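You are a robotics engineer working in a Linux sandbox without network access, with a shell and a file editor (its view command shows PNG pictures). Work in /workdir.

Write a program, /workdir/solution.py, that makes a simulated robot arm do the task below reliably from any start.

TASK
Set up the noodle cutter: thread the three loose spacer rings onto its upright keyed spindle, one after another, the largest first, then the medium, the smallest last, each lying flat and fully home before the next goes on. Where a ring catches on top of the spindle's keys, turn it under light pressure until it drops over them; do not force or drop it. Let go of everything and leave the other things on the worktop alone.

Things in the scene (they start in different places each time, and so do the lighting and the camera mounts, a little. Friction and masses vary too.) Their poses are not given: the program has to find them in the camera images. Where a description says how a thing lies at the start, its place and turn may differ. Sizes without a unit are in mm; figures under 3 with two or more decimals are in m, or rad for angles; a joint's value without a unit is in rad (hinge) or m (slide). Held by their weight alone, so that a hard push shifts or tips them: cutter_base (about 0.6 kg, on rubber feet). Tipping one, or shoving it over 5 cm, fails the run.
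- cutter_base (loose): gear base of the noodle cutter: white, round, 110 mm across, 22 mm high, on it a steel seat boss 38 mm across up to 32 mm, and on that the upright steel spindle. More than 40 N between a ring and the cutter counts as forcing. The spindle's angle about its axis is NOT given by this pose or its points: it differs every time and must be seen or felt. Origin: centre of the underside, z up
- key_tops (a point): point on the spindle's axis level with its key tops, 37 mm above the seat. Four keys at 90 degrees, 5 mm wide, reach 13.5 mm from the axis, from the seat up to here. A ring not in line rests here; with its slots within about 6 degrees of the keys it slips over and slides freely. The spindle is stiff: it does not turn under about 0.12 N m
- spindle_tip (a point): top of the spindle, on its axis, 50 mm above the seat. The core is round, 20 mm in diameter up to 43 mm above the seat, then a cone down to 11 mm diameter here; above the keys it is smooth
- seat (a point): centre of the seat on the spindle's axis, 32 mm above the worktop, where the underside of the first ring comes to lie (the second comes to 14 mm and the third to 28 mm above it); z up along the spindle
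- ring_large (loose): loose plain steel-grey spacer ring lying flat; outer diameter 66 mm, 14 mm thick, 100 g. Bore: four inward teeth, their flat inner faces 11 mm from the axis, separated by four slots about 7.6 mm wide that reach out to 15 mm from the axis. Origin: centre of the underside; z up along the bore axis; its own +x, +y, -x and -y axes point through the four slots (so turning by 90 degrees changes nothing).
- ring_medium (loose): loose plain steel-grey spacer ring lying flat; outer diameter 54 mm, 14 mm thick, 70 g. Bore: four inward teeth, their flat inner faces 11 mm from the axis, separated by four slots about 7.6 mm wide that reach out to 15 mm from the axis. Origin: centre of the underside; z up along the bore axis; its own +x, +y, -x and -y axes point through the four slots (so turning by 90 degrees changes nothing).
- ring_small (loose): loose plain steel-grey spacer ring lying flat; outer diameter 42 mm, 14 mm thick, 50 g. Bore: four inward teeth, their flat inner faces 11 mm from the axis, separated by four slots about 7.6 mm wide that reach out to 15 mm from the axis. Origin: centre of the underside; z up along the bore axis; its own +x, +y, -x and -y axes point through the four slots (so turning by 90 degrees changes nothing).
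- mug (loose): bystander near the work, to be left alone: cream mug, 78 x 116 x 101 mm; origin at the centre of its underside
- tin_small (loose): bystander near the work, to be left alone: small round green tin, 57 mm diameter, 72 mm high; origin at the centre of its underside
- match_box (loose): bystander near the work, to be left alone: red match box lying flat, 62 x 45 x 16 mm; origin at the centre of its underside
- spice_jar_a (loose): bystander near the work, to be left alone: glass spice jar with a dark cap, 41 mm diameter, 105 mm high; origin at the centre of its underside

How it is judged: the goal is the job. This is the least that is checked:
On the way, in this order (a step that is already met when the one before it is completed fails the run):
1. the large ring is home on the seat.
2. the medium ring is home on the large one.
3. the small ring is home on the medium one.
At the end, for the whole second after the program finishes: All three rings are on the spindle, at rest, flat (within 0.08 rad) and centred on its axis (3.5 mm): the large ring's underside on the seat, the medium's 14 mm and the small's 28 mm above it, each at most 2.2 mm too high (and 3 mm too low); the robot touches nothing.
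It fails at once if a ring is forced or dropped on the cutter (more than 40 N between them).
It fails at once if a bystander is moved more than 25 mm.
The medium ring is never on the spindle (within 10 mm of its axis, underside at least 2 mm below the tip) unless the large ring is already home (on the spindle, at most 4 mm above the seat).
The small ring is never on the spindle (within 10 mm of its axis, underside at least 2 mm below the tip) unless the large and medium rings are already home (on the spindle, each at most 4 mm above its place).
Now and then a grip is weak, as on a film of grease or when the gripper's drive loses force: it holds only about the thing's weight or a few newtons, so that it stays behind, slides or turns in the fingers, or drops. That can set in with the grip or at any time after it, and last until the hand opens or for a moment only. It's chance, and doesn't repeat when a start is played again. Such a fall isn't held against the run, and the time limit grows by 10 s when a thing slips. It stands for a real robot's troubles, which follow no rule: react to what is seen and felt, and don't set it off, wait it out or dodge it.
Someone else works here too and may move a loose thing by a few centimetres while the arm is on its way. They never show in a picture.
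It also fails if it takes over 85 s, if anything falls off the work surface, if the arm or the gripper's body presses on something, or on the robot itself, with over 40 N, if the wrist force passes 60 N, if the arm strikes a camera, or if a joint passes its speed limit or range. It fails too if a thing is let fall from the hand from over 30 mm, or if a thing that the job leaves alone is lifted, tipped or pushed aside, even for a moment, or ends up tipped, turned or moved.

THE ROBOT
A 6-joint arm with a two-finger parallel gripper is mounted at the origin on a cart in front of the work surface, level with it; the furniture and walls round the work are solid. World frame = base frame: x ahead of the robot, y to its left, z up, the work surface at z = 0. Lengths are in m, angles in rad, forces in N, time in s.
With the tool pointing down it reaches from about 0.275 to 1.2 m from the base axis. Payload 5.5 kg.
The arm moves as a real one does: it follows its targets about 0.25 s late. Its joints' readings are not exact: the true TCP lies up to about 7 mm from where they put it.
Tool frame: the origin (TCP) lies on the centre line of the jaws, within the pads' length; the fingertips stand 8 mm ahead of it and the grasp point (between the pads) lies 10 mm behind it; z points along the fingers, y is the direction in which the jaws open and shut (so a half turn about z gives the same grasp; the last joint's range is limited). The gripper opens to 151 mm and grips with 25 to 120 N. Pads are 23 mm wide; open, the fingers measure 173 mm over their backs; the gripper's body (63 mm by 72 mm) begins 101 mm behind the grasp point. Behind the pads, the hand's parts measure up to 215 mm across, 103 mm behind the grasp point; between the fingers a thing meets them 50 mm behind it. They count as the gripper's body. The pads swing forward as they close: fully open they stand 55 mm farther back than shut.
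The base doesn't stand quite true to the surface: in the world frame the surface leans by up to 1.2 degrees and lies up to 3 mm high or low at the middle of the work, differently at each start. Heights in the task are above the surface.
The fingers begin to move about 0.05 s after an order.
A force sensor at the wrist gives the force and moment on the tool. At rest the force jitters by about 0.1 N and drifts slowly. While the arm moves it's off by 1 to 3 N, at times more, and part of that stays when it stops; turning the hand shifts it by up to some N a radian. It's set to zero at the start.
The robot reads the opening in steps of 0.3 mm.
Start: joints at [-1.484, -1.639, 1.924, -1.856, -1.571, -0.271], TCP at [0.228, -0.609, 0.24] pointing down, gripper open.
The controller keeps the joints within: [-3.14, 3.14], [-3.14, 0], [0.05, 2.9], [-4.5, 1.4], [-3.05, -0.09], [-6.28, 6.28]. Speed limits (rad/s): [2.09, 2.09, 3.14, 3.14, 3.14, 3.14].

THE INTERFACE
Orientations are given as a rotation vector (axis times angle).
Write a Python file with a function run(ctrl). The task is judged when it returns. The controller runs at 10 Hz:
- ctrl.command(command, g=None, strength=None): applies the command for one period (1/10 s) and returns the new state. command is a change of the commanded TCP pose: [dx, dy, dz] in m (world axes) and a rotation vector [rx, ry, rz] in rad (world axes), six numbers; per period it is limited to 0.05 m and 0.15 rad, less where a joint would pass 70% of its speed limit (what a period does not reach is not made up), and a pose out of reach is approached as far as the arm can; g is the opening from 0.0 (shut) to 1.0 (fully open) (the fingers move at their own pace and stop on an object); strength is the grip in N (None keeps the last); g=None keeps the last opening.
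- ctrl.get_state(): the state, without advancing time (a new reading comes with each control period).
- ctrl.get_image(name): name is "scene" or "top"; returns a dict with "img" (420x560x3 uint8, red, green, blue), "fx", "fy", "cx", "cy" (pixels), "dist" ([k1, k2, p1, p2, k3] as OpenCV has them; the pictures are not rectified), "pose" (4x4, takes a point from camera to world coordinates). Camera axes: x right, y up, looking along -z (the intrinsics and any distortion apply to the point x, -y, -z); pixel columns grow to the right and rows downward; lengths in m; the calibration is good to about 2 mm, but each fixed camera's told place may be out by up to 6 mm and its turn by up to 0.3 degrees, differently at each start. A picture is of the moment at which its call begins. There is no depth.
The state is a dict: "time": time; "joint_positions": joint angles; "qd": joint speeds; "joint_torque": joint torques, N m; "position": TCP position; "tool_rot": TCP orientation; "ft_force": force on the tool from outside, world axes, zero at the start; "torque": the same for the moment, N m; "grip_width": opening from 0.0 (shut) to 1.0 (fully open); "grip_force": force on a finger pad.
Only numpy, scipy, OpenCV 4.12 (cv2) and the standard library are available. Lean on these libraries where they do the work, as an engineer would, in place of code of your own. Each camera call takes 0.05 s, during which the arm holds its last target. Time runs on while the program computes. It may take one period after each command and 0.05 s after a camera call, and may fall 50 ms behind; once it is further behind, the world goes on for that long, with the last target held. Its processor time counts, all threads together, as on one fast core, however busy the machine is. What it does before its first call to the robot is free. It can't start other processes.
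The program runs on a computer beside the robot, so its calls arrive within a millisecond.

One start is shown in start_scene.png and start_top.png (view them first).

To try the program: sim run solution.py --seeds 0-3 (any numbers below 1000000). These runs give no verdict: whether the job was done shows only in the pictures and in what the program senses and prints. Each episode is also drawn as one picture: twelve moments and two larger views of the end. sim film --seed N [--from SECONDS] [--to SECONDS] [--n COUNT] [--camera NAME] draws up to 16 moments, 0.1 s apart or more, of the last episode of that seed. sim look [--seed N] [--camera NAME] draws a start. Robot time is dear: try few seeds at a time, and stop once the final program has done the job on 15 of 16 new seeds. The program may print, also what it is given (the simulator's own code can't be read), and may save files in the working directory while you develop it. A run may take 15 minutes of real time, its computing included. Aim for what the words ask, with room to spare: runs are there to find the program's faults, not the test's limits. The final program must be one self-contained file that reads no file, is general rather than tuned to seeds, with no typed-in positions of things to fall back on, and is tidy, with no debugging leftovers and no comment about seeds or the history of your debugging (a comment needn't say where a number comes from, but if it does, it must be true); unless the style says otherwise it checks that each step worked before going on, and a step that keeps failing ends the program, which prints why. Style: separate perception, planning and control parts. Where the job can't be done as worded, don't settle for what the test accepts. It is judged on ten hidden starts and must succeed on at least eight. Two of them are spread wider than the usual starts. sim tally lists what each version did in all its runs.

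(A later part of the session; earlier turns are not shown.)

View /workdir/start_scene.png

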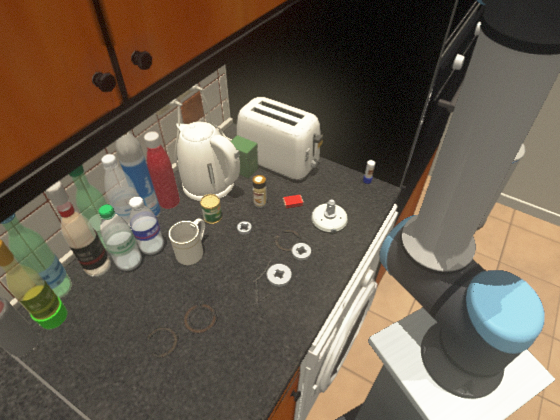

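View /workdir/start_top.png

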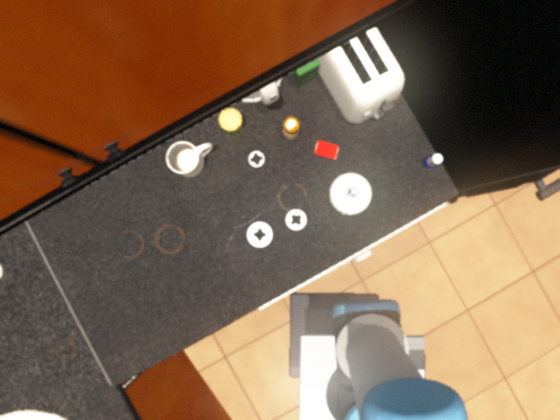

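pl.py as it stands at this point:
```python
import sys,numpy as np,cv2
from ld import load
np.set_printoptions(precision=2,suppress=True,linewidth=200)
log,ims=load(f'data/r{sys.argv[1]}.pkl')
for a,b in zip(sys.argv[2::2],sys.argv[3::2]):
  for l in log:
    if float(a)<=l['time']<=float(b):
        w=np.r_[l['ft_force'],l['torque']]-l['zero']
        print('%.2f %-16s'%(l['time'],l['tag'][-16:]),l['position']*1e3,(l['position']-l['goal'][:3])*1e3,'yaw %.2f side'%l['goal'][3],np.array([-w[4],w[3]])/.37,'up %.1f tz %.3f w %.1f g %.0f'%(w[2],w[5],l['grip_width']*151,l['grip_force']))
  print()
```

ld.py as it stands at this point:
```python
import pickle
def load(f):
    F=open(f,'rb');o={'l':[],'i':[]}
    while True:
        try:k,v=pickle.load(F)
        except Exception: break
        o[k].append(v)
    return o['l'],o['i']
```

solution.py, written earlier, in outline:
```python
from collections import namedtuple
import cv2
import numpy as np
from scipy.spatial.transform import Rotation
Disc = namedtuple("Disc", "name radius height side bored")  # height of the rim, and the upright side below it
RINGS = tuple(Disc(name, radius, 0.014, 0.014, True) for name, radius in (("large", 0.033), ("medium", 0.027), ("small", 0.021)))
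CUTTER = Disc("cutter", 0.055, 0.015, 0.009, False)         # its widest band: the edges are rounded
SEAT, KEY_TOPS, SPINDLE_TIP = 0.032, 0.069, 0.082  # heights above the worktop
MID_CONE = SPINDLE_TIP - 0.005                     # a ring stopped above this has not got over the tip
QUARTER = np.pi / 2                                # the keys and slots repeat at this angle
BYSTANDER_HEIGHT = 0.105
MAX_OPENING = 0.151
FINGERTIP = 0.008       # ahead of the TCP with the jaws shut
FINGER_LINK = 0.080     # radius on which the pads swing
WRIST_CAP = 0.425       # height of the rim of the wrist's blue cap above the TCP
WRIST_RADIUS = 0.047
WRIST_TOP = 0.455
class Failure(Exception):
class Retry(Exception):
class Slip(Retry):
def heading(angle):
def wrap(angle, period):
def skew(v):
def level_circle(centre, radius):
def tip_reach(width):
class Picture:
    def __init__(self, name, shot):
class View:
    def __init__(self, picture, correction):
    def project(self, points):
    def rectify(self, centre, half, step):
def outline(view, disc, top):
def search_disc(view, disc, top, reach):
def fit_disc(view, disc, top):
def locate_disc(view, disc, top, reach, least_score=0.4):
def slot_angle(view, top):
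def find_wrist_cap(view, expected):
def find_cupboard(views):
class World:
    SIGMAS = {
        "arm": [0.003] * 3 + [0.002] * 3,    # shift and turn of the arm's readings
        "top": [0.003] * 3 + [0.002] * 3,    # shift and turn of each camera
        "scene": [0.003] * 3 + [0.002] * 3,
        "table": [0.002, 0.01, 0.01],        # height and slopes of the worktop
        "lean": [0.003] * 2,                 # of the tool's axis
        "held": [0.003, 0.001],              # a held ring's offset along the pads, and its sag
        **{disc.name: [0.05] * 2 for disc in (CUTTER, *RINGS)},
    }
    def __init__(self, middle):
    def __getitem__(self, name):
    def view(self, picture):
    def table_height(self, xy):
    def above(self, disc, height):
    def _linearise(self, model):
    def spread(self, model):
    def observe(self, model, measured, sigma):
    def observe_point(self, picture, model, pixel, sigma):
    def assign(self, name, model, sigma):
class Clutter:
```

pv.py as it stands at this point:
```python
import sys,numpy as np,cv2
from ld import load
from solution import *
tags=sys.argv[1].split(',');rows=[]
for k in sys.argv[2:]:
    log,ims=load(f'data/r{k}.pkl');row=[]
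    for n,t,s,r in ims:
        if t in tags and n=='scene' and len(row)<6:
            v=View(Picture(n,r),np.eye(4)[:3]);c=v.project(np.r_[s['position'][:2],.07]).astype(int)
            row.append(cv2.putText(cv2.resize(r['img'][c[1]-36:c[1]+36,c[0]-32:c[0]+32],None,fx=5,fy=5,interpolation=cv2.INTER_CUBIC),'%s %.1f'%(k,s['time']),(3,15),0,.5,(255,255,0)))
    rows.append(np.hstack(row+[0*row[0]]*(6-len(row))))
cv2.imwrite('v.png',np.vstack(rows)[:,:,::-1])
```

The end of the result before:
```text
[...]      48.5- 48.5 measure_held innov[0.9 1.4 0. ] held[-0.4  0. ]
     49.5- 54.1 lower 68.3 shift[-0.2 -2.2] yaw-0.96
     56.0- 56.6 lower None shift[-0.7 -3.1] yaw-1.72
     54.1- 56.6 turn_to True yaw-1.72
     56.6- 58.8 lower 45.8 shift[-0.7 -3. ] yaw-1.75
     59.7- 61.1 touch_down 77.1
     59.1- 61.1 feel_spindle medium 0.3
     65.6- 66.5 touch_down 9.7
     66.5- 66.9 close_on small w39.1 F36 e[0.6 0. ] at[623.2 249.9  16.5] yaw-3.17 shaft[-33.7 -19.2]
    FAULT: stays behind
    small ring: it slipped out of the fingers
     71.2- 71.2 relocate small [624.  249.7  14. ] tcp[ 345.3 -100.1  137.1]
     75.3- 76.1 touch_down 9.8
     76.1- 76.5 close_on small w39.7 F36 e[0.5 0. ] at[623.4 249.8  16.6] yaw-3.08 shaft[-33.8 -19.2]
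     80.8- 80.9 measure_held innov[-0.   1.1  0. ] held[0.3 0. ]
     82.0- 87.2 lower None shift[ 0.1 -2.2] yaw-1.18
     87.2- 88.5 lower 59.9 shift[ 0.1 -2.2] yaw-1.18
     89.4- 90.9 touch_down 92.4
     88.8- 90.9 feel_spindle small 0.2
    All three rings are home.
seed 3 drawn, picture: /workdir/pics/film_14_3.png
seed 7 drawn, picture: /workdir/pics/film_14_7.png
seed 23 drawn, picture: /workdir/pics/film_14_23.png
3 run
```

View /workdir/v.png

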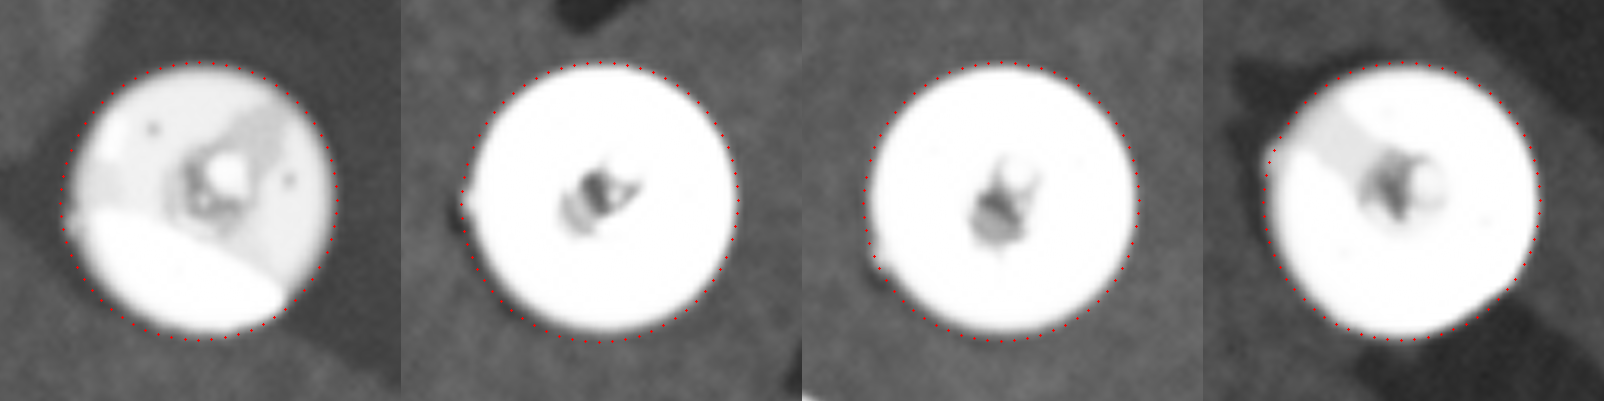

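```bash
cd /workdir; sim tally; python3 pl.py 2934 15.2 17 22.2 24 30.4 34.5 36.8 37.4 | cut -c1-170; python3 pl.py 2980 18.7 19.8; python3 pv.py sees,still_there,hover_over,,x 0737 2934 2980
```

```text
version 1, probe.py: 2 runs, on seeds 0-1; peak wrist force 0 N, highest fall 0 mm, largest shift of a thing to be left alone 0 mm
version 2, probe2.py: 1 runs, on seeds 0; peak wrist force 60 N, highest fall 0 mm, largest shift of a thing to be left alone 0 mm
version 3, probe2.py: 1 runs, on seeds 1; peak wrist force 22 N, highest fall 0 mm, largest shift of a thing to be left alone 0 mm
version 4, dev.py: 1 runs, on seeds 1; peak wrist force 20 N, highest fall 0 mm, largest shift of a thing to be left alone 0 mm
version 5, dev.py: 6 runs, on seeds 3,5,7,20,23-24; peak wrist force 26 N, highest fall 0 mm, largest shift of a thing to be left alone 0 mm
version 6, dev.py: 3 runs, on seeds 3,7,23; peak wrist force 25 N, highest fall 14 mm, largest shift of a thing to be left alone 0 mm
The program as it stands hasn't run.
15.28 lower            [594.51 -64.56  87.57] [-0.1   0.05 -0.1 ] yaw -0.88 side [ 0.   -0.02] up -0.4 tz -0.012 w 63.7 g 38
15.38 lower            [594.51 -64.56  87.17] [-0.1   0.05 -0.11] yaw -0.88 side [-0.    0.01] up 0.1 tz 0.001 w 63.7 g 38
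15.47 lower            [594.52 -64.57  86.76] [-0.1   0.05 -0.11] yaw -0.88 side [ 0.02 -0.  ] up 0.1 tz 0.001 w 63.7 g 38
15.57 lower            [594.52 -64.57  86.38] [-0.09  0.05 -0.09] yaw -0.88 side [-0.01  0.  ] up -0.1 tz 0.006 w 62.6 g 46
15.68 lower            [594.51 -64.57  85.96] [-0.11  0.05 -0.11] yaw -0.88 side [ 0.02 -0.01] up -0.0 tz 0.015 w 64.0 g 11
15.78 lower            [594.62 -64.62  85.67] [-0.    0.01 -0.  ] yaw -0.88 side [-0.38  0.  ] up 1.9 tz -0.000 w 64.3 g 9
15.88 lower            [594.65 -64.68  85.32] [ 0.03 -0.05  0.05] yaw -0.88 side [-0.33 -0.18] up 1.8 tz 0.011 w 64.3 g 9
15.97 lower            [594.64 -64.67  84.9 ] [ 0.02 -0.04  0.03] yaw -0.88 side [-0.33 -0.23] up 1.7 tz 0.006 w 64.3 g 9
16.07 lower            [594.68 -64.68  84.54] [ 0.05 -0.04  0.07] yaw -0.88 side [-0.33 -0.23] up 1.7 tz 0.005 w 64.3 g 9
16.18 lower            [594.65 -64.68  84.21] [ 0.03 -0.03  0.13] yaw -0.88 side [-0.14 -0.24] up 1.4 tz -0.009 w 64.3 g 9
16.27 lower            [594.56 -64.61  84.43] [-0.06  0.03 -0.15] yaw -0.88 side [ 0.01 -0.02] up -0.3 tz -0.002 w 64.3 g 9
16.38 lower            [594.56 -64.61  84.55] [-0.06  0.03 -0.02] yaw -0.88 side [-0.   -0.03] up -0.1 tz -0.009 w 64.3 g 9
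16.48 lower            [594.58 -64.6   84.53] [-0.05  0.04 -0.04] yaw -0.88 side [-0.14  0.02] up 0.5 tz -0.010 w 64.3 g 9
16.57 lower            [594.57 -64.62  84.52] [-0.05  0.02 -0.05] yaw -0.88 side [-0.16  0.02] up 0.5 tz -0.006 w 64.3 g 9
16.68                  [594.58 -64.62  84.53] [-0.04  0.02 -0.04] yaw -0.88 side [ 0.13 -0.06] up 0.4 tz -0.002 w 70.4 g 0
16.77                  [594.64 -64.64  84.58] [0.02 0.   0.01] yaw -0.88 side [ 0.14 -0.02] up 0.3 tz -0.006 w 77.9 g 0
16.88                  [594.61 -64.62  84.57] [-0.01  0.02 -0.  ] yaw -0.88 side [ 0.13 -0.02] up 0.2 tz 0.006 w 77.9 g 0
16.98 eel_spindle/move [594.81 -64.67  83.79] [ 0.18 -0.03 -0.78] yaw -0.88 side [ 0.18 -0.04] up 2.2 tz 0.001 w 77.9 g 0

22.27 settle           [593.5  -63.5   82.67] [-0.25  0.09 -0.78] yaw -0.88 side [ 0.14 -0.02] up -0.1 tz 0.009 w 77.9 g 0
22.38 close_on         [593.79 -63.6   83.49] [ 0.04 -0.01  0.04] yaw -0.88 side [ 0.17 -0.06] up 0.1 tz 0.015 w 71.5 g 0
22.48 close_on         [594.05 -63.7   83.81] [ 0.3  -0.11  0.36] yaw -0.88 side [-0.73  0.46] up 4.3 tz 0.009 w 63.1 g 37
22.57 close_on         [594.03 -63.68  83.81] [ 0.28 -0.09  0.36] yaw -0.88 side [-0.54  0.41] up 4.8 tz 0.016 w 63.1 g 37
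22.68 move             [594.01 -63.69  83.88] [ 0.26 -0.09  0.43] yaw -0.88 side [0.04 0.2 ] up 3.1 tz 0.015 w 63.1 g 37
22.77 move             [593.69 -63.56  84.41] [-0.06  0.03 -0.04] yaw -0.88 side [ 0.12 -0.05] up -1.0 tz 0.015 w 63.1 g 38
22.88                  [593.67 -63.54  85.3 ] [-0.08  0.05 -0.15] yaw -0.88 side [ 0.18 -0.04] up -0.7 tz 0.011 w 63.1 g 38
22.98                  [593.71 -63.57  85.46] [-0.04  0.02  0.  ] yaw -0.88 side [ 0.17 -0.07] up -1.0 tz 0.016 w 63.1 g 38
23.07                  [593.67 -63.54  85.36] [-0.09  0.05 -0.1 ] yaw -0.88 side [ 0.14 -0.04] up -1.0 tz 0.018 w 63.1 g 38
23.18 lower            [593.68 -63.57  85.31] [-0.07  0.02 -0.14] yaw -0.88 side [-0.01 -0.  ] up 0.1 tz 0.005 w 63.1 g 38
23.27 lower            [593.79 -63.75  84.97] [-0.12  0.03 -0.08] yaw -0.88 side [ 0.05 -0.03] up 0.3 tz -0.003 w 63.1 g 38
23.38 lower            [593.82 -63.76  84.53] [-0.09  0.02 -0.12] yaw -0.88 side [ 0.01 -0.02] up 0.3 tz 0.002 w 63.1 g 38
23.48 lower            [593.81 -63.74  84.15] [-0.1   0.04 -0.1 ] yaw -0.88 side [ 0.02 -0.03] up 0.2 tz -0.003 w 63.1 g 38
23.57 lower            [593.94 -63.76  83.87] [0.02 0.03 0.02] yaw -0.88 side [-0.83  0.31] up 4.5 tz 0.005 w 63.1 g 38
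23.68 lower            [594.14 -63.87  83.78] [ 0.22 -0.08  0.33] yaw -0.88 side [-1.39  0.58] up 6.8 tz -0.003 w 63.1 g 38
23.77                  [594.02 -63.82  83.7 ] [ 0.11 -0.03  0.13] yaw -0.88 side [-0.04  0.02] up 1.3 tz -0.007 w 69.3 g 0
23.88                  [593.92 -63.79  83.61] [ 0.01 -0.    0.03] yaw -0.88 side [-0. -0.] up 1.1 tz -0.014 w 77.9 g 0
23.98                  [593.9  -63.77  83.58] [-0.01  0.02  0.01] yaw -0.88 side [-0.01  0.01] up 1.1 tz -0.009 w 77.9 g 0

30.48 lower            [593.81 -63.76  84.53] [-0.1   0.01 -0.11] yaw -0.88 side [-0.02  0.01] up 0.1 tz 0.010 w 63.1 g 38
30.57 lower            [593.8  -63.73  84.12] [-0.11  0.05 -0.11] yaw -0.88 side [0.01 0.01] up 0.0 tz 0.007 w 63.1 g 38
30.68 lower            [593.93 -63.77  83.87] [0.02 0.   0.03] yaw -0.88 side [-0.8   0.36] up 4.1 tz 0.010 w 63.1 g 38
30.77 lower            [594.13 -63.85  83.76] [ 0.23 -0.07  0.32] yaw -0.88 side [-1.51  0.74] up 7.1 tz 0.003 w 63.1 g 38
30.88 turn_to          [594.12 -63.84  83.83] [ 0.21 -0.06  0.26] yaw -0.88 side [-0.52  0.43] up 4.9 tz 0.030 w 63.1 g 38
30.98 turn_to          [593.93 -63.77  83.86] [ 0.26 -0.09  0.27] yaw -0.92 side [0.2  0.06] up 4.4 tz 0.002 w 63.1 g 38
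31.07 turn_to          [593.75 -63.68  83.9 ] [ 0.31 -0.1   0.31] yaw -0.96 side [0.15 0.08] up 3.9 tz -0.001 w 63.1 g 38
31.18 turn_to          [593.7  -63.67  83.87] [ 0.27 -0.09  0.29] yaw -1.00 side [-0.11  0.23] up 4.6 tz -0.004 w 63.1 g 38
31.27 turn_to          [593.72 -63.69  83.88] [ 0.29 -0.11  0.31] yaw -1.04 side [-0.04  0.23] up 4.6 tz 0.011 w 63.1 g 38
31.38 turn_to          [593.74 -63.72  83.9 ] [ 0.32 -0.14  0.34] yaw -1.08 side [-0.03  0.31] up 4.6 tz -0.005 w 63.1 g 38
31.48 turn_to          [593.7  -63.66  83.86] [ 0.29 -0.07  0.3 ] yaw -1.12 side [-0.12  0.9 ] up 4.9 tz 0.011 w 63.1 g 38
31.57 turn_to          [593.72 -63.63  83.87] [ 0.32 -0.04  0.31] yaw -1.16 side [-0.15  1.47] up 5.1 tz -0.000 w 63.1 g 38
31.68 turn_to          [593.7  -63.53  83.87] [0.31 0.07 0.31] yaw -1.20 side [-0.09  1.82] up 4.9 tz 0.002 w 63.1 g 38
31.77 turn_to          [593.7  -63.36  83.91] [ 0.34 -0.    0.35] yaw -1.24 side [0.05 1.36] up 4.8 tz 0.004 w 63.1 g 38
31.88 turn_to          [593.67 -63.16  83.89] [ 0.33 -0.05  0.33] yaw -1.28 side [0.1  0.68] up 4.4 tz -0.006 w 63.1 g 38
31.98 turn_to          [593.64 -62.95  83.87] [ 0.31 -0.09  0.31] yaw -1.32 side [0.11 0.12] up 5.5 tz -0.009 w 63.1 g 38
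32.08 turn_to          [593.65 -62.76  83.89] [ 0.32 -0.14  0.34] yaw -1.36 side [0.13 0.15] up 4.4 tz -0.012 w 63.1 g 38
32.17 turn_to          [593.66 -62.69  83.89] [ 0.34 -0.08  0.34] yaw -1.40 side [0.16 0.47] up 5.1 tz -0.002 w 63.1 g 38
32.27 turn_to          [593.65 -62.7   83.88] [ 0.33 -0.09  0.33] yaw -1.44 side [0.1  0.51] up 4.8 tz 0.001 w 63.1 g 38
32.38 turn_to          [593.68 -62.72  83.9 ] [ 0.37 -0.1   0.35] yaw -1.48 side [0.89 0.73] up 4.5 tz 0.008 w 63.1 g 38
32.48 turn_to          [593.75 -62.64  83.91] [ 0.45 -0.02  0.36] yaw -1.52 side [1.72 1.04] up 4.0 tz 0.002 w 63.1 g 38
32.58 turn_to          [593.91 -62.52  83.91] [ 0.43 -0.06  0.37] yaw -1.56 side [1.64 0.68] up 4.2 tz -0.007 w 63.1 g 38
32.67 turn_to          [594.1  -62.4   83.88] [ 0.42 -0.07  0.35] yaw -1.60 side [1.35 0.38] up 4.8 tz -0.008 w 63.1 g 38
32.77 turn_to          [594.32 -62.36  83.89] [ 0.42 -0.13  0.36] yaw -1.64 side [0.96 0.22] up 4.4 tz -0.007 w 63.1 g 38
32.88 turn_to          [594.5  -62.27  83.87] [ 0.36 -0.11  0.34] yaw -1.68 side [0.68 0.09] up 4.2 tz -0.012 w 63.1 g 38
32.98 turn_to          [594.66 -62.23  83.84] [ 0.3  -0.13  0.32] yaw -1.72 side [0.51 0.02] up 4.5 tz -0.020 w 63.1 g 38
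33.08 turn_to          [594.7  -62.21  83.83] [ 0.35 -0.12  0.32] yaw -1.76 side [ 1.05 -0.07] up 3.8 tz -0.003 w 63.1 g 38
33.17 turn_to          [594.73 -62.2   83.81] [ 0.39 -0.11  0.3 ] yaw -1.80 side [ 1.63 -0.11] up 1.8 tz -0.012 w 63.1 g 38
33.27 turn_to          [594.92 -62.19  83.77] [ 0.33 -0.09  0.28] yaw -1.84 side [ 1.14 -0.09] up 3.0 tz -0.009 w 63.1 g 38
33.38 turn_to          [595.09 -62.21  83.69] [ 0.27 -0.09  0.23] yaw -1.88 side [0.78 0.  ] up 2.8 tz 0.002 w 63.1 g 38
33.48 turn_to          [595.27 -62.18  83.6 ] [ 0.2  -0.05  0.16] yaw -1.92 side [0.78 0.08] up 2.4 tz -0.016 w 63.1 g 38
33.58 turn_to          [595.47 -62.17  83.54] [ 0.16 -0.04  0.13] yaw -1.96 side [ 0.92 -0.13] up 1.5 tz -0.019 w 63.1 g 38
33.67 turn_to          [595.67 -62.16  83.49] [ 0.12 -0.05  0.1 ] yaw -2.00 side [ 0.97 -0.39] up -0.1 tz -0.024 w 63.1 g 38
33.77 turn_to/lower    [595.86 -62.17  83.37] [ 0.08 -0.04  0.01] yaw -2.04 side [ 0.75 -0.38] up 0.1 tz -0.029 w 63.1 g 38
33.88 turn_to/lower    [596.   -62.21  83.  ] [-0.02  0.02 -0.03] yaw -2.04 side [ 0.12 -0.06] up -0.4 tz -0.008 w 63.1 g 38
33.98 turn_to/lower    [596.16 -62.32  82.57] [-0.08  0.02 -0.09] yaw -2.04 side [-0.    0.01] up -0.3 tz -0.024 w 63.1 g 38
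34.08 turn_to/lower    [596.37 -62.43  82.19] [-0.1   0.04 -0.08] yaw -2.04 side [0.01 0.  ] up -0.1 tz -0.025 w 63.1 g 38
34.17 turn_to/lower    [596.36 -62.42  81.75] [-0.11  0.04 -0.11] yaw -2.04 side [-0.  0.] up -0.1 tz -0.034 w 63.1 g 38
34.27 turn_to/lower    [596.37 -62.42  81.37] [-0.11  0.05 -0.09] yaw -2.04 side [-0.01  0.  ] up 0.1 tz -0.026 w 63.1 g 38
34.38 lower            [596.39 -62.44  80.87] [-0.09  0.03 -0.19] yaw -2.04 side [-0.01 -0.  ] up 0.4 tz -0.021 w 63.1 g 38
34.48 lower            [596.43 -62.48  79.63] [-0.05  0.02 -0.04] yaw -2.04 side [-0.01  0.  ] up -0.2 tz -0.020 w 63.1 g 38

36.88 lower            [597.   -62.83  48.12] [-0.08  0.06 -0.07] yaw -2.06 side [-0.   -0.01] up -0.2 tz -0.027 w 63.1 g 38
36.98 lower            [597.2  -62.86  47.7 ] [-0.13  0.06 -0.09] yaw -2.06 side [0.03 0.02] up -0.0 tz -0.028 w 63.1 g 38
37.08 lower            [597.24 -62.9   47.3 ] [-0.09  0.03 -0.09] yaw -2.06 side [-0.43  0.04] up 1.8 tz -0.037 w 63.1 g 38
37.17 lower            [597.49 -62.99  47.17] [ 0.16 -0.06  0.18] yaw -2.06 side [-1.12  0.46] up 6.9 tz -0.029 w 63.1 g 38
37.27 lower            [597.72 -63.1   47.08] [ 0.38 -0.15  0.49] yaw -2.06 side [-1.53  0.67] up 9.2 tz -0.033 w 63.1 g 39
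37.38                  [597.49 -63.    47.03] [ 0.16 -0.06  0.16] yaw -2.06 side [-0.12  0.04] up 1.0 tz -0.027 w 69.3 g 0

18.76 lower            [538.7   76.64  76.33] [ 0.04  0.05 -0.12] yaw -0.62 side [ 0.02 -0.01] up 0.3 tz 0.002 w 63.7 g 38
18.86 lower            [538.71  76.87  75.93] [ 0.05  0.03 -0.12] yaw -0.62 side [-0.03 -0.05] up 0.8 tz 0.001 w 63.7 g 38
18.96 lower            [538.77  76.88  75.57] [ 0.1   0.04 -0.08] yaw -0.62 side [-0.2  -0.06] up 2.0 tz -0.005 w 63.7 g 38
19.06 lower            [538.85  76.87  75.24] [ 0.18  0.02 -0.01] yaw -0.62 side [-0.39 -0.02] up 3.0 tz -0.001 w 63.7 g 38
19.16 lower            [538.9   76.89  74.88] [0.22 0.04 0.04] yaw -0.62 side [-0.12  0.54] up 3.0 tz 0.011 w 63.7 g 38
19.26 lower            [538.66  77.04  74.35] [-0.02  0.2  -0.09] yaw -0.62 side [-0.59  1.77] up 1.2 tz 0.027 w 63.7 g 38
19.36                  [538.64  76.99  74.39] [-0.04  0.15 -0.2 ] yaw -0.62 side [-0.04  0.01] up 1.9 tz -0.001 w 69.8 g 0
19.46                  [538.78  76.89  74.53] [ 0.1   0.04 -0.06] yaw -0.62 side [-0.03 -0.02] up 1.5 tz -0.002 w 77.9 g 0
19.56                  [538.78  76.89  74.52] [ 0.1   0.05 -0.06] yaw -0.62 side [-0.03 -0.02] up 1.6 tz -0.004 w 77.9 g 0
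19.66 eel_spindle/move [538.95  76.73  73.89] [ 0.27 -0.11 -0.7 ] yaw -0.62 side [0.01 0.01] up 3.4 tz -0.001 w 77.9 g 0
19.76 eel_spindle/move [539.    76.29  67.48] [ 0.56 -0.02  0.29] yaw -0.62 side [ 0.01 -0.01] up 2.1 tz -0.002 w 77.9 g 0

Traceback (most recent call last):
  File "/workdir/pv.py", line 12, in <module>
    cv2.imwrite('v.png',np.vstack(rows)[:,:,::-1])
                        ~~~~~~~~~^^^^^^
ValueError: all the input array dimensions except for the concatenation axis must match exactly, but along dimension 1, the array at index 0 has size 1765 and the array at index 1 has size 1740
```

```bash
cd /workdir; cat > t5.py <<'E'
import sys,numpy as np
from ld import load
from solution import *
np.set_printoptions(precision=2,suppress=True,linewidth=200)
for k in sys.argv[1:]:
    log,ims=load(f'data/r{k}.pkl');seg=[];segs=[]
    for l in log:
        if 'turn_to' in l['tag'] or l['tag']=='lower': seg.append(l)
        elif seg: segs.append(seg);seg=[]
    for seg in segs:
        if not any('turn' in l['tag'] for l in seg): continue
        z=[l for l in seg if 'turn' in l['tag']][0]['position'][2];print(k,seg[0]['time'])
        for l in seg[::2]:
            w=np.r_[l['ft_force'],l['torque']]-l['zero'];s=np.array([-w[4],w[3]])/.37
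            if np.linalg.norm(s)>.5+.1*w[2] and z-.004<l['position'][2]<z+.006: print('   z%.1f'%((l['position'][2]-z)*1e3),(l['position'][:2]-seg[0]['position'][:2])*1e3,'yaw %.2f'%l['goal'][3],'n',s/np.linalg.norm(s),'%.1f'%np.linalg.norm(s))
E
python3 t5.py 6556 0737 5991 0448; python3 - <<'E'
import numpy as np,cv2
from ld import load
from solution import *
T=[]
for k in('0737','2934','2980'):
  log,ims=load(f'data/r{k}.pkl');row=[]
  for n,t,s,r in ims:
    if n=='scene' and t=='' and s['time']>1 and np.linalg.norm(s['position'][:2]-[l for l in log if l['tag']=='lower'][0]['position'][:2])>.03:
        v=View(Picture(n,r),np.eye(4)[:3]);c=v.project(np.r_[s['position'][:2],.03]).astype(int)
        row.append(cv2.putText(cv2.resize(r['img'][c[1]-36:c[1]+36,c[0]-32:c[0]+32],None,fx=3.5,fy=3.5,interpolation=cv2.INTER_CUBIC),'%s %.1f'%(k,s['time']),(3,15),0,.5,(255,255,0)))
  T.append(np.hstack((row+[0*row[0]]*8)[:8]))
cv2.imwrite('v.png',np.vstack(T)[:,:,::-1])
E
```

View /workdir/v.png

```text
6556 10.65
   z-0.1 [-0.11 -0.3 ] yaw -0.86 n [0.04 1.  ] 1.3
   z-0.1 [-0.2  -0.24] yaw -0.94 n [0.1 1. ] 2.0
   z-0.2 [-0.3  0.1] yaw -1.02 n [0.14 0.99] 0.8
   z-0.3 [-0.43  0.17] yaw -1.10 n [0.22 0.98] 1.9
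   z-0.5 [-0.49  0.61] yaw -1.18 n [0.27 0.96] 1.1
0737 23.95
   z-0.0 [0.15 0.15] yaw -0.38 n [-0.4  -0.92] 1.2
   z0.0 [0.15 0.18] yaw -0.38 n [-0.12 -0.99] 1.4
   z-0.3 [-0.56 -0.39] yaw -1.58 n [0.64 0.77] 1.5
   z-0.9 [-0.45 -0.16] yaw -1.58 n [0.43 0.9 ] 0.9
0737 46.15
   z6.0 [ 0.09 -0.66] yaw -0.38 n [-0.1  -0.99] 0.8
   z5.2 [ 0.03 -1.13] yaw -0.38 n [-0.1  -0.99] 0.5
   z-0.1 [ 0.32 -1.83] yaw -0.38 n [-0.99  0.17] 1.1
5991 12.1167
   z5.8 [-1.01  0.15] yaw -0.49 n [-0.98  0.2 ] 0.6
   z5.0 [-1.48  0.25] yaw -0.49 n [-0.46  0.89] 0.6
   z-0.1 [-1.48  0.83] yaw -0.49 n [-0.92  0.39] 2.4
   z-0.1 [-2.06  0.91] yaw -0.77 n [0.09 1.  ] 1.0
   z-0.3 [-2.29  1.62] yaw -1.09 n [0.49 0.87] 1.3
5991 30.1667
   z-0.1 [ 0.47 -0.39] yaw -0.49 n [-0.91  0.41] 2.0
0448 29.4583
   z5.0 [-0.04  0.14] yaw -0.43 n [-0.99 -0.11] 1.3
   z-0.1 [-0.65  0.06] yaw -0.43 n [-1.    0.05] 1.1
   z-0.1 [-1.13  0.03] yaw -0.75 n [-0.09  1.  ] 1.0
   z-0.1 [-1.16  0.32] yaw -0.83 n [0.02 1.  ] 1.5
   z-0.3 [-1.36  1.23] yaw -1.07 n [0.17 0.99] 1.6
   z-0.4 [-1.35  1.57] yaw -1.15 n [0.4  0.92] 2.5
   z-0.4 [-1.19  1.95] yaw -1.19 n [0.93 0.37] 0.9
```

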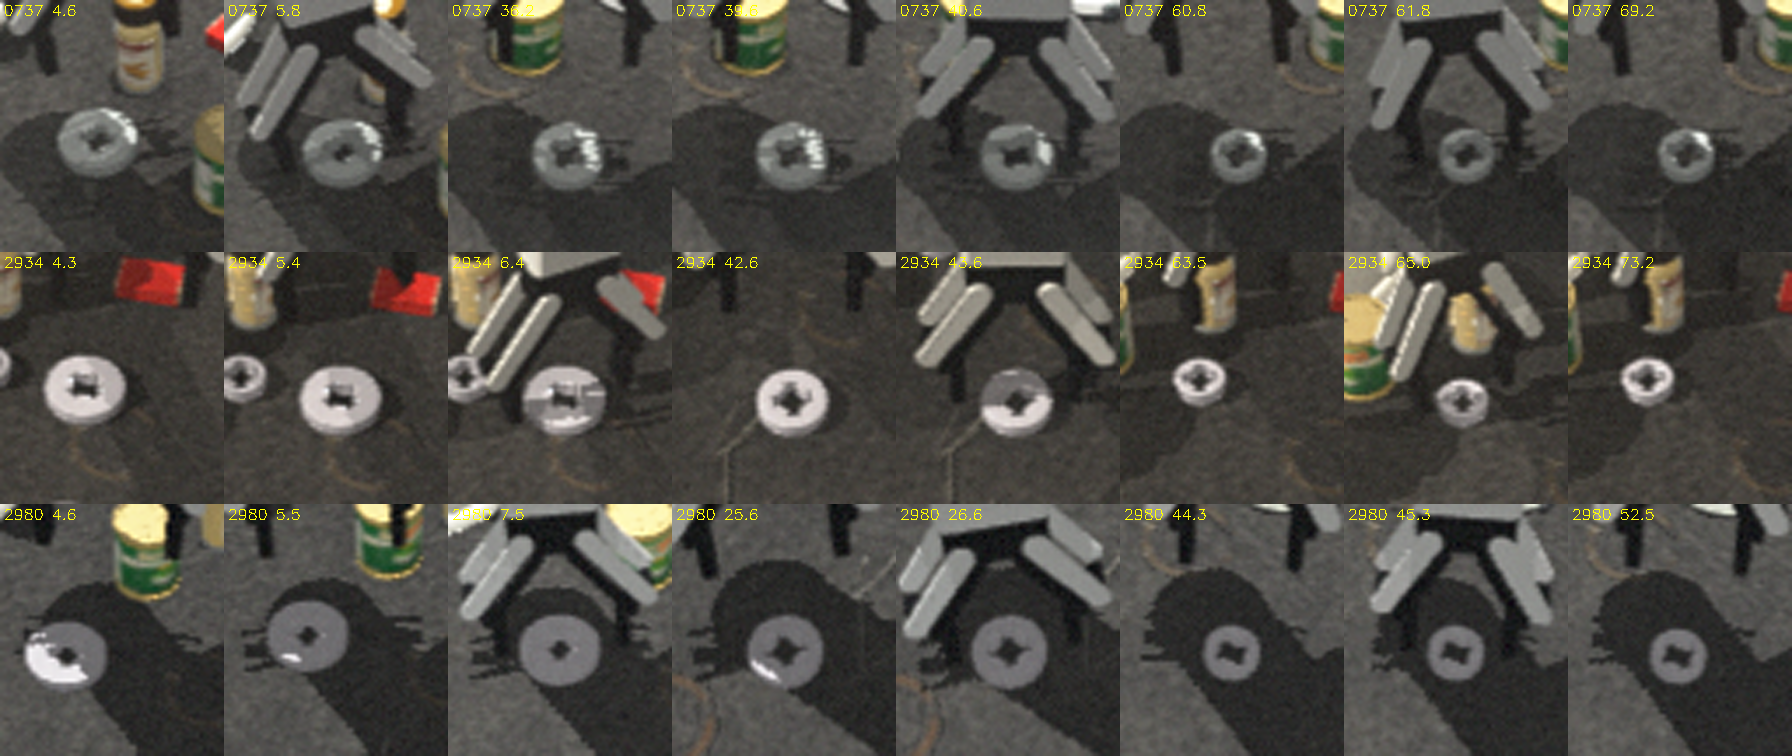

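```bash
cd /workdir; cat > faults2.py <<'E'

def _thread(s,home,doubt,way,ea):
    h=s.over_tip(KEY_TOPS-doubt);s.rise(.003);arm=s.arm;rows=[]
    for yaw in (s.yaw,s.yaw-.8,s.yaw-1.6,s.yaw-2.4,s.yaw-1.2,s.yaw+.8):
        while abs(s.yaw-yaw)>.021: s._step(0,.04*np.sign(yaw-s.yaw))
        arm.wait(2);c=arm.goal.copy();a=s.held.slots+s.yaw+np.pi/4
        for d in (heading(a),heading(a+QUARTER)):
            got=[]
            for sg in(1,-1):
                while arm.load()[0]@d*sg>-.6: arm.step(arm.goal+np.r_[sg*d*.00025,0,0])
                got.append(arm.position[:2]@d)
                arm.step(arm.goal-np.r_[sg*d*.0006,0,0])
            c[:2]+=d*(np.mean(got)-c[:2]@d);arm.move(c[:2]);arm.wait(1);print('play',_mm(got[0]-got[1]))
        s.shift=s.shift+c[:2]-s.held.pose_for(s.foot+s.height*s.axis+np.r_[s.shift,0],s.yaw)[:2]
        rows.append(c.copy());print('yaw %.2f'%s.yaw,_mm(c[:2]),_mm(s.shift))
    A=np.vstack([[[1,0,-np.cos(r[3]),np.sin(r[3])],[0,1,-np.sin(r[3]),-np.cos(r[3])]] for r in rows]);b=np.concatenate([r[:2] for r in rows])
    x=np.linalg.lstsq(A,b,rcond=None)[0];print('axis,e',_mm(x),'res',_mm(A@x-b),'est',_mm(s.foot+s.height*s.axis),_mm(s.world['held']))
    raise Failure('experiment over')
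Threader.thread=_thread
E
cat solution.py harness.py faults2.py > dev.py; cp data/r6556.pkl data/r6556a.pkl; sim run dev.py --seeds 1,20
```

```text
seed 1: ran (58.54 s, 0.19 s of it while the program computed)
  peaks (forces smoothed over 0.04 s; joint_speed as a share of its limit): {'wrist_N': 14.8, 'joint_speed': 0.41}
  printed:
    log 6556
      5.6-  7.5 touch_down -0.1
      7.5-  8.7 close_on large w63.1 F38 e[-0.7  0. ] at[437.6 138.5   9.2] yaw-0.68 shaft[0. 0.]
     10.4- 10.5 measure_held innov[2.  0.4 0. ] held[-0.7 -0.1]
     11.4- 15.8 lower 69.8 shift[0. 0.] yaw-0.46
    play 2.5
    play 2.5
    yaw -0.46 [514.9  39.2] [-0.8  0.1]
    play 2.5
    play 2.6
    yaw -1.26 [516.8  41. ] [1.5 2.2]
    play 2.5
    play 2.5
    yaw -2.06 [519.1  40.6] [4.3 1.8]
    play 2.6
    play 2.6
    yaw -2.86 [520.5  38.7] [ 6.1 -0.6]
    play 2.5
    play 2.6
    yaw -1.66 [517.6  40.8] [2.6 2.1]
    play 1.0
    play 2.7
    yaw 0.34 [514.3  37.4] [-1.4 -2.2]
    axis,e [517.4  38.    3.   -0.2] res [-0.1  0.3 -0.1 -0.  -0.1 -0.1 -0.1 -0.1  0.3  0.1  0.2 -0.3] est [515.1  39.4  76.2] [-0.7 -0.1]
    Stopped: experiment over.
seed 20: stopped at 16.86 s: the program stopped with an error, or used up its computing time (16.86 s, 0.21 s of it while the program computed)
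  peaks (forces smoothed over 0.04 s; joint_speed as a share of its limit): {'wrist_N': 25.99, 'joint_speed': 0.42}; upsets: ['ring_large was moved 26 mm at 3.1 s']
  printed:
    Traceback (most recent call last):
      File "/workdir/dev.py", line 1158, in run
        _C[0]=ctrl;_run(_Ctrl(ctrl))
                   ~~~~^^^^^^^^^^^^^
      File "/workdir/dev.py", line 1105, in run
        Job(ctrl).run()
        ~~~~~~~~~~~~~^^
      File "/workdir/dev.py", line 869, in run
        self.fit(ring, SEAT + index * ring.height)
        ~~~~~~~~^^^^^^^^^^^^^^^^^^^^^^^^^^^^^^^^^^
      File "/workdir/dev.py", line 886, in fit
        arrived = self.place(home)
      File "/workdir/dev.py", line 1032, in place
        return self.thread(home, doubt, way, aligned is not None)
               ~~~~~~~~~~~^^^^^^^^^^^^^^^^^^^^^^^^^^^^^^^^^^^^^^^
      File "/workdir/dev.py", line 1040, in thread
        stopped_at = threader.thread(home, doubt, way, expect_aligned)
      File "/workdir/dev.py", line 1164, in _thread
        arm.wait(2);c=arm.goal.copy();a=s.held.slots+s.yaw+np.pi/4
                                        ~~~~~~~~~~~~^~~~~~
    TypeError: unsupported operand type(s) for +: 'NoneType' and 'float'
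    log 5991
      4.2-  4.2 relocate large [445.8 183.2  14. ] tcp[467.7 167.  133.3]
      6.5-  8.4 touch_down -0.8
      8.4-  8.8 close_on large w64.5 F36 e[-1.  0.] at[449.  186.4   8.6] yaw-0.57 shaft[0. 0.]
     11.0- 11.0 measure_held innov[-0.1 -2.1  0. ] held[-0.8 -0. ]
     12.0- 16.4 lower 71.8 shift[-1.7  1.3] yaw-0.49
seed 1 drawn, picture: /workdir/pics/film_16_1.png
seed 20 drawn, picture: /workdir/pics/film_16_20.png
2 run
```

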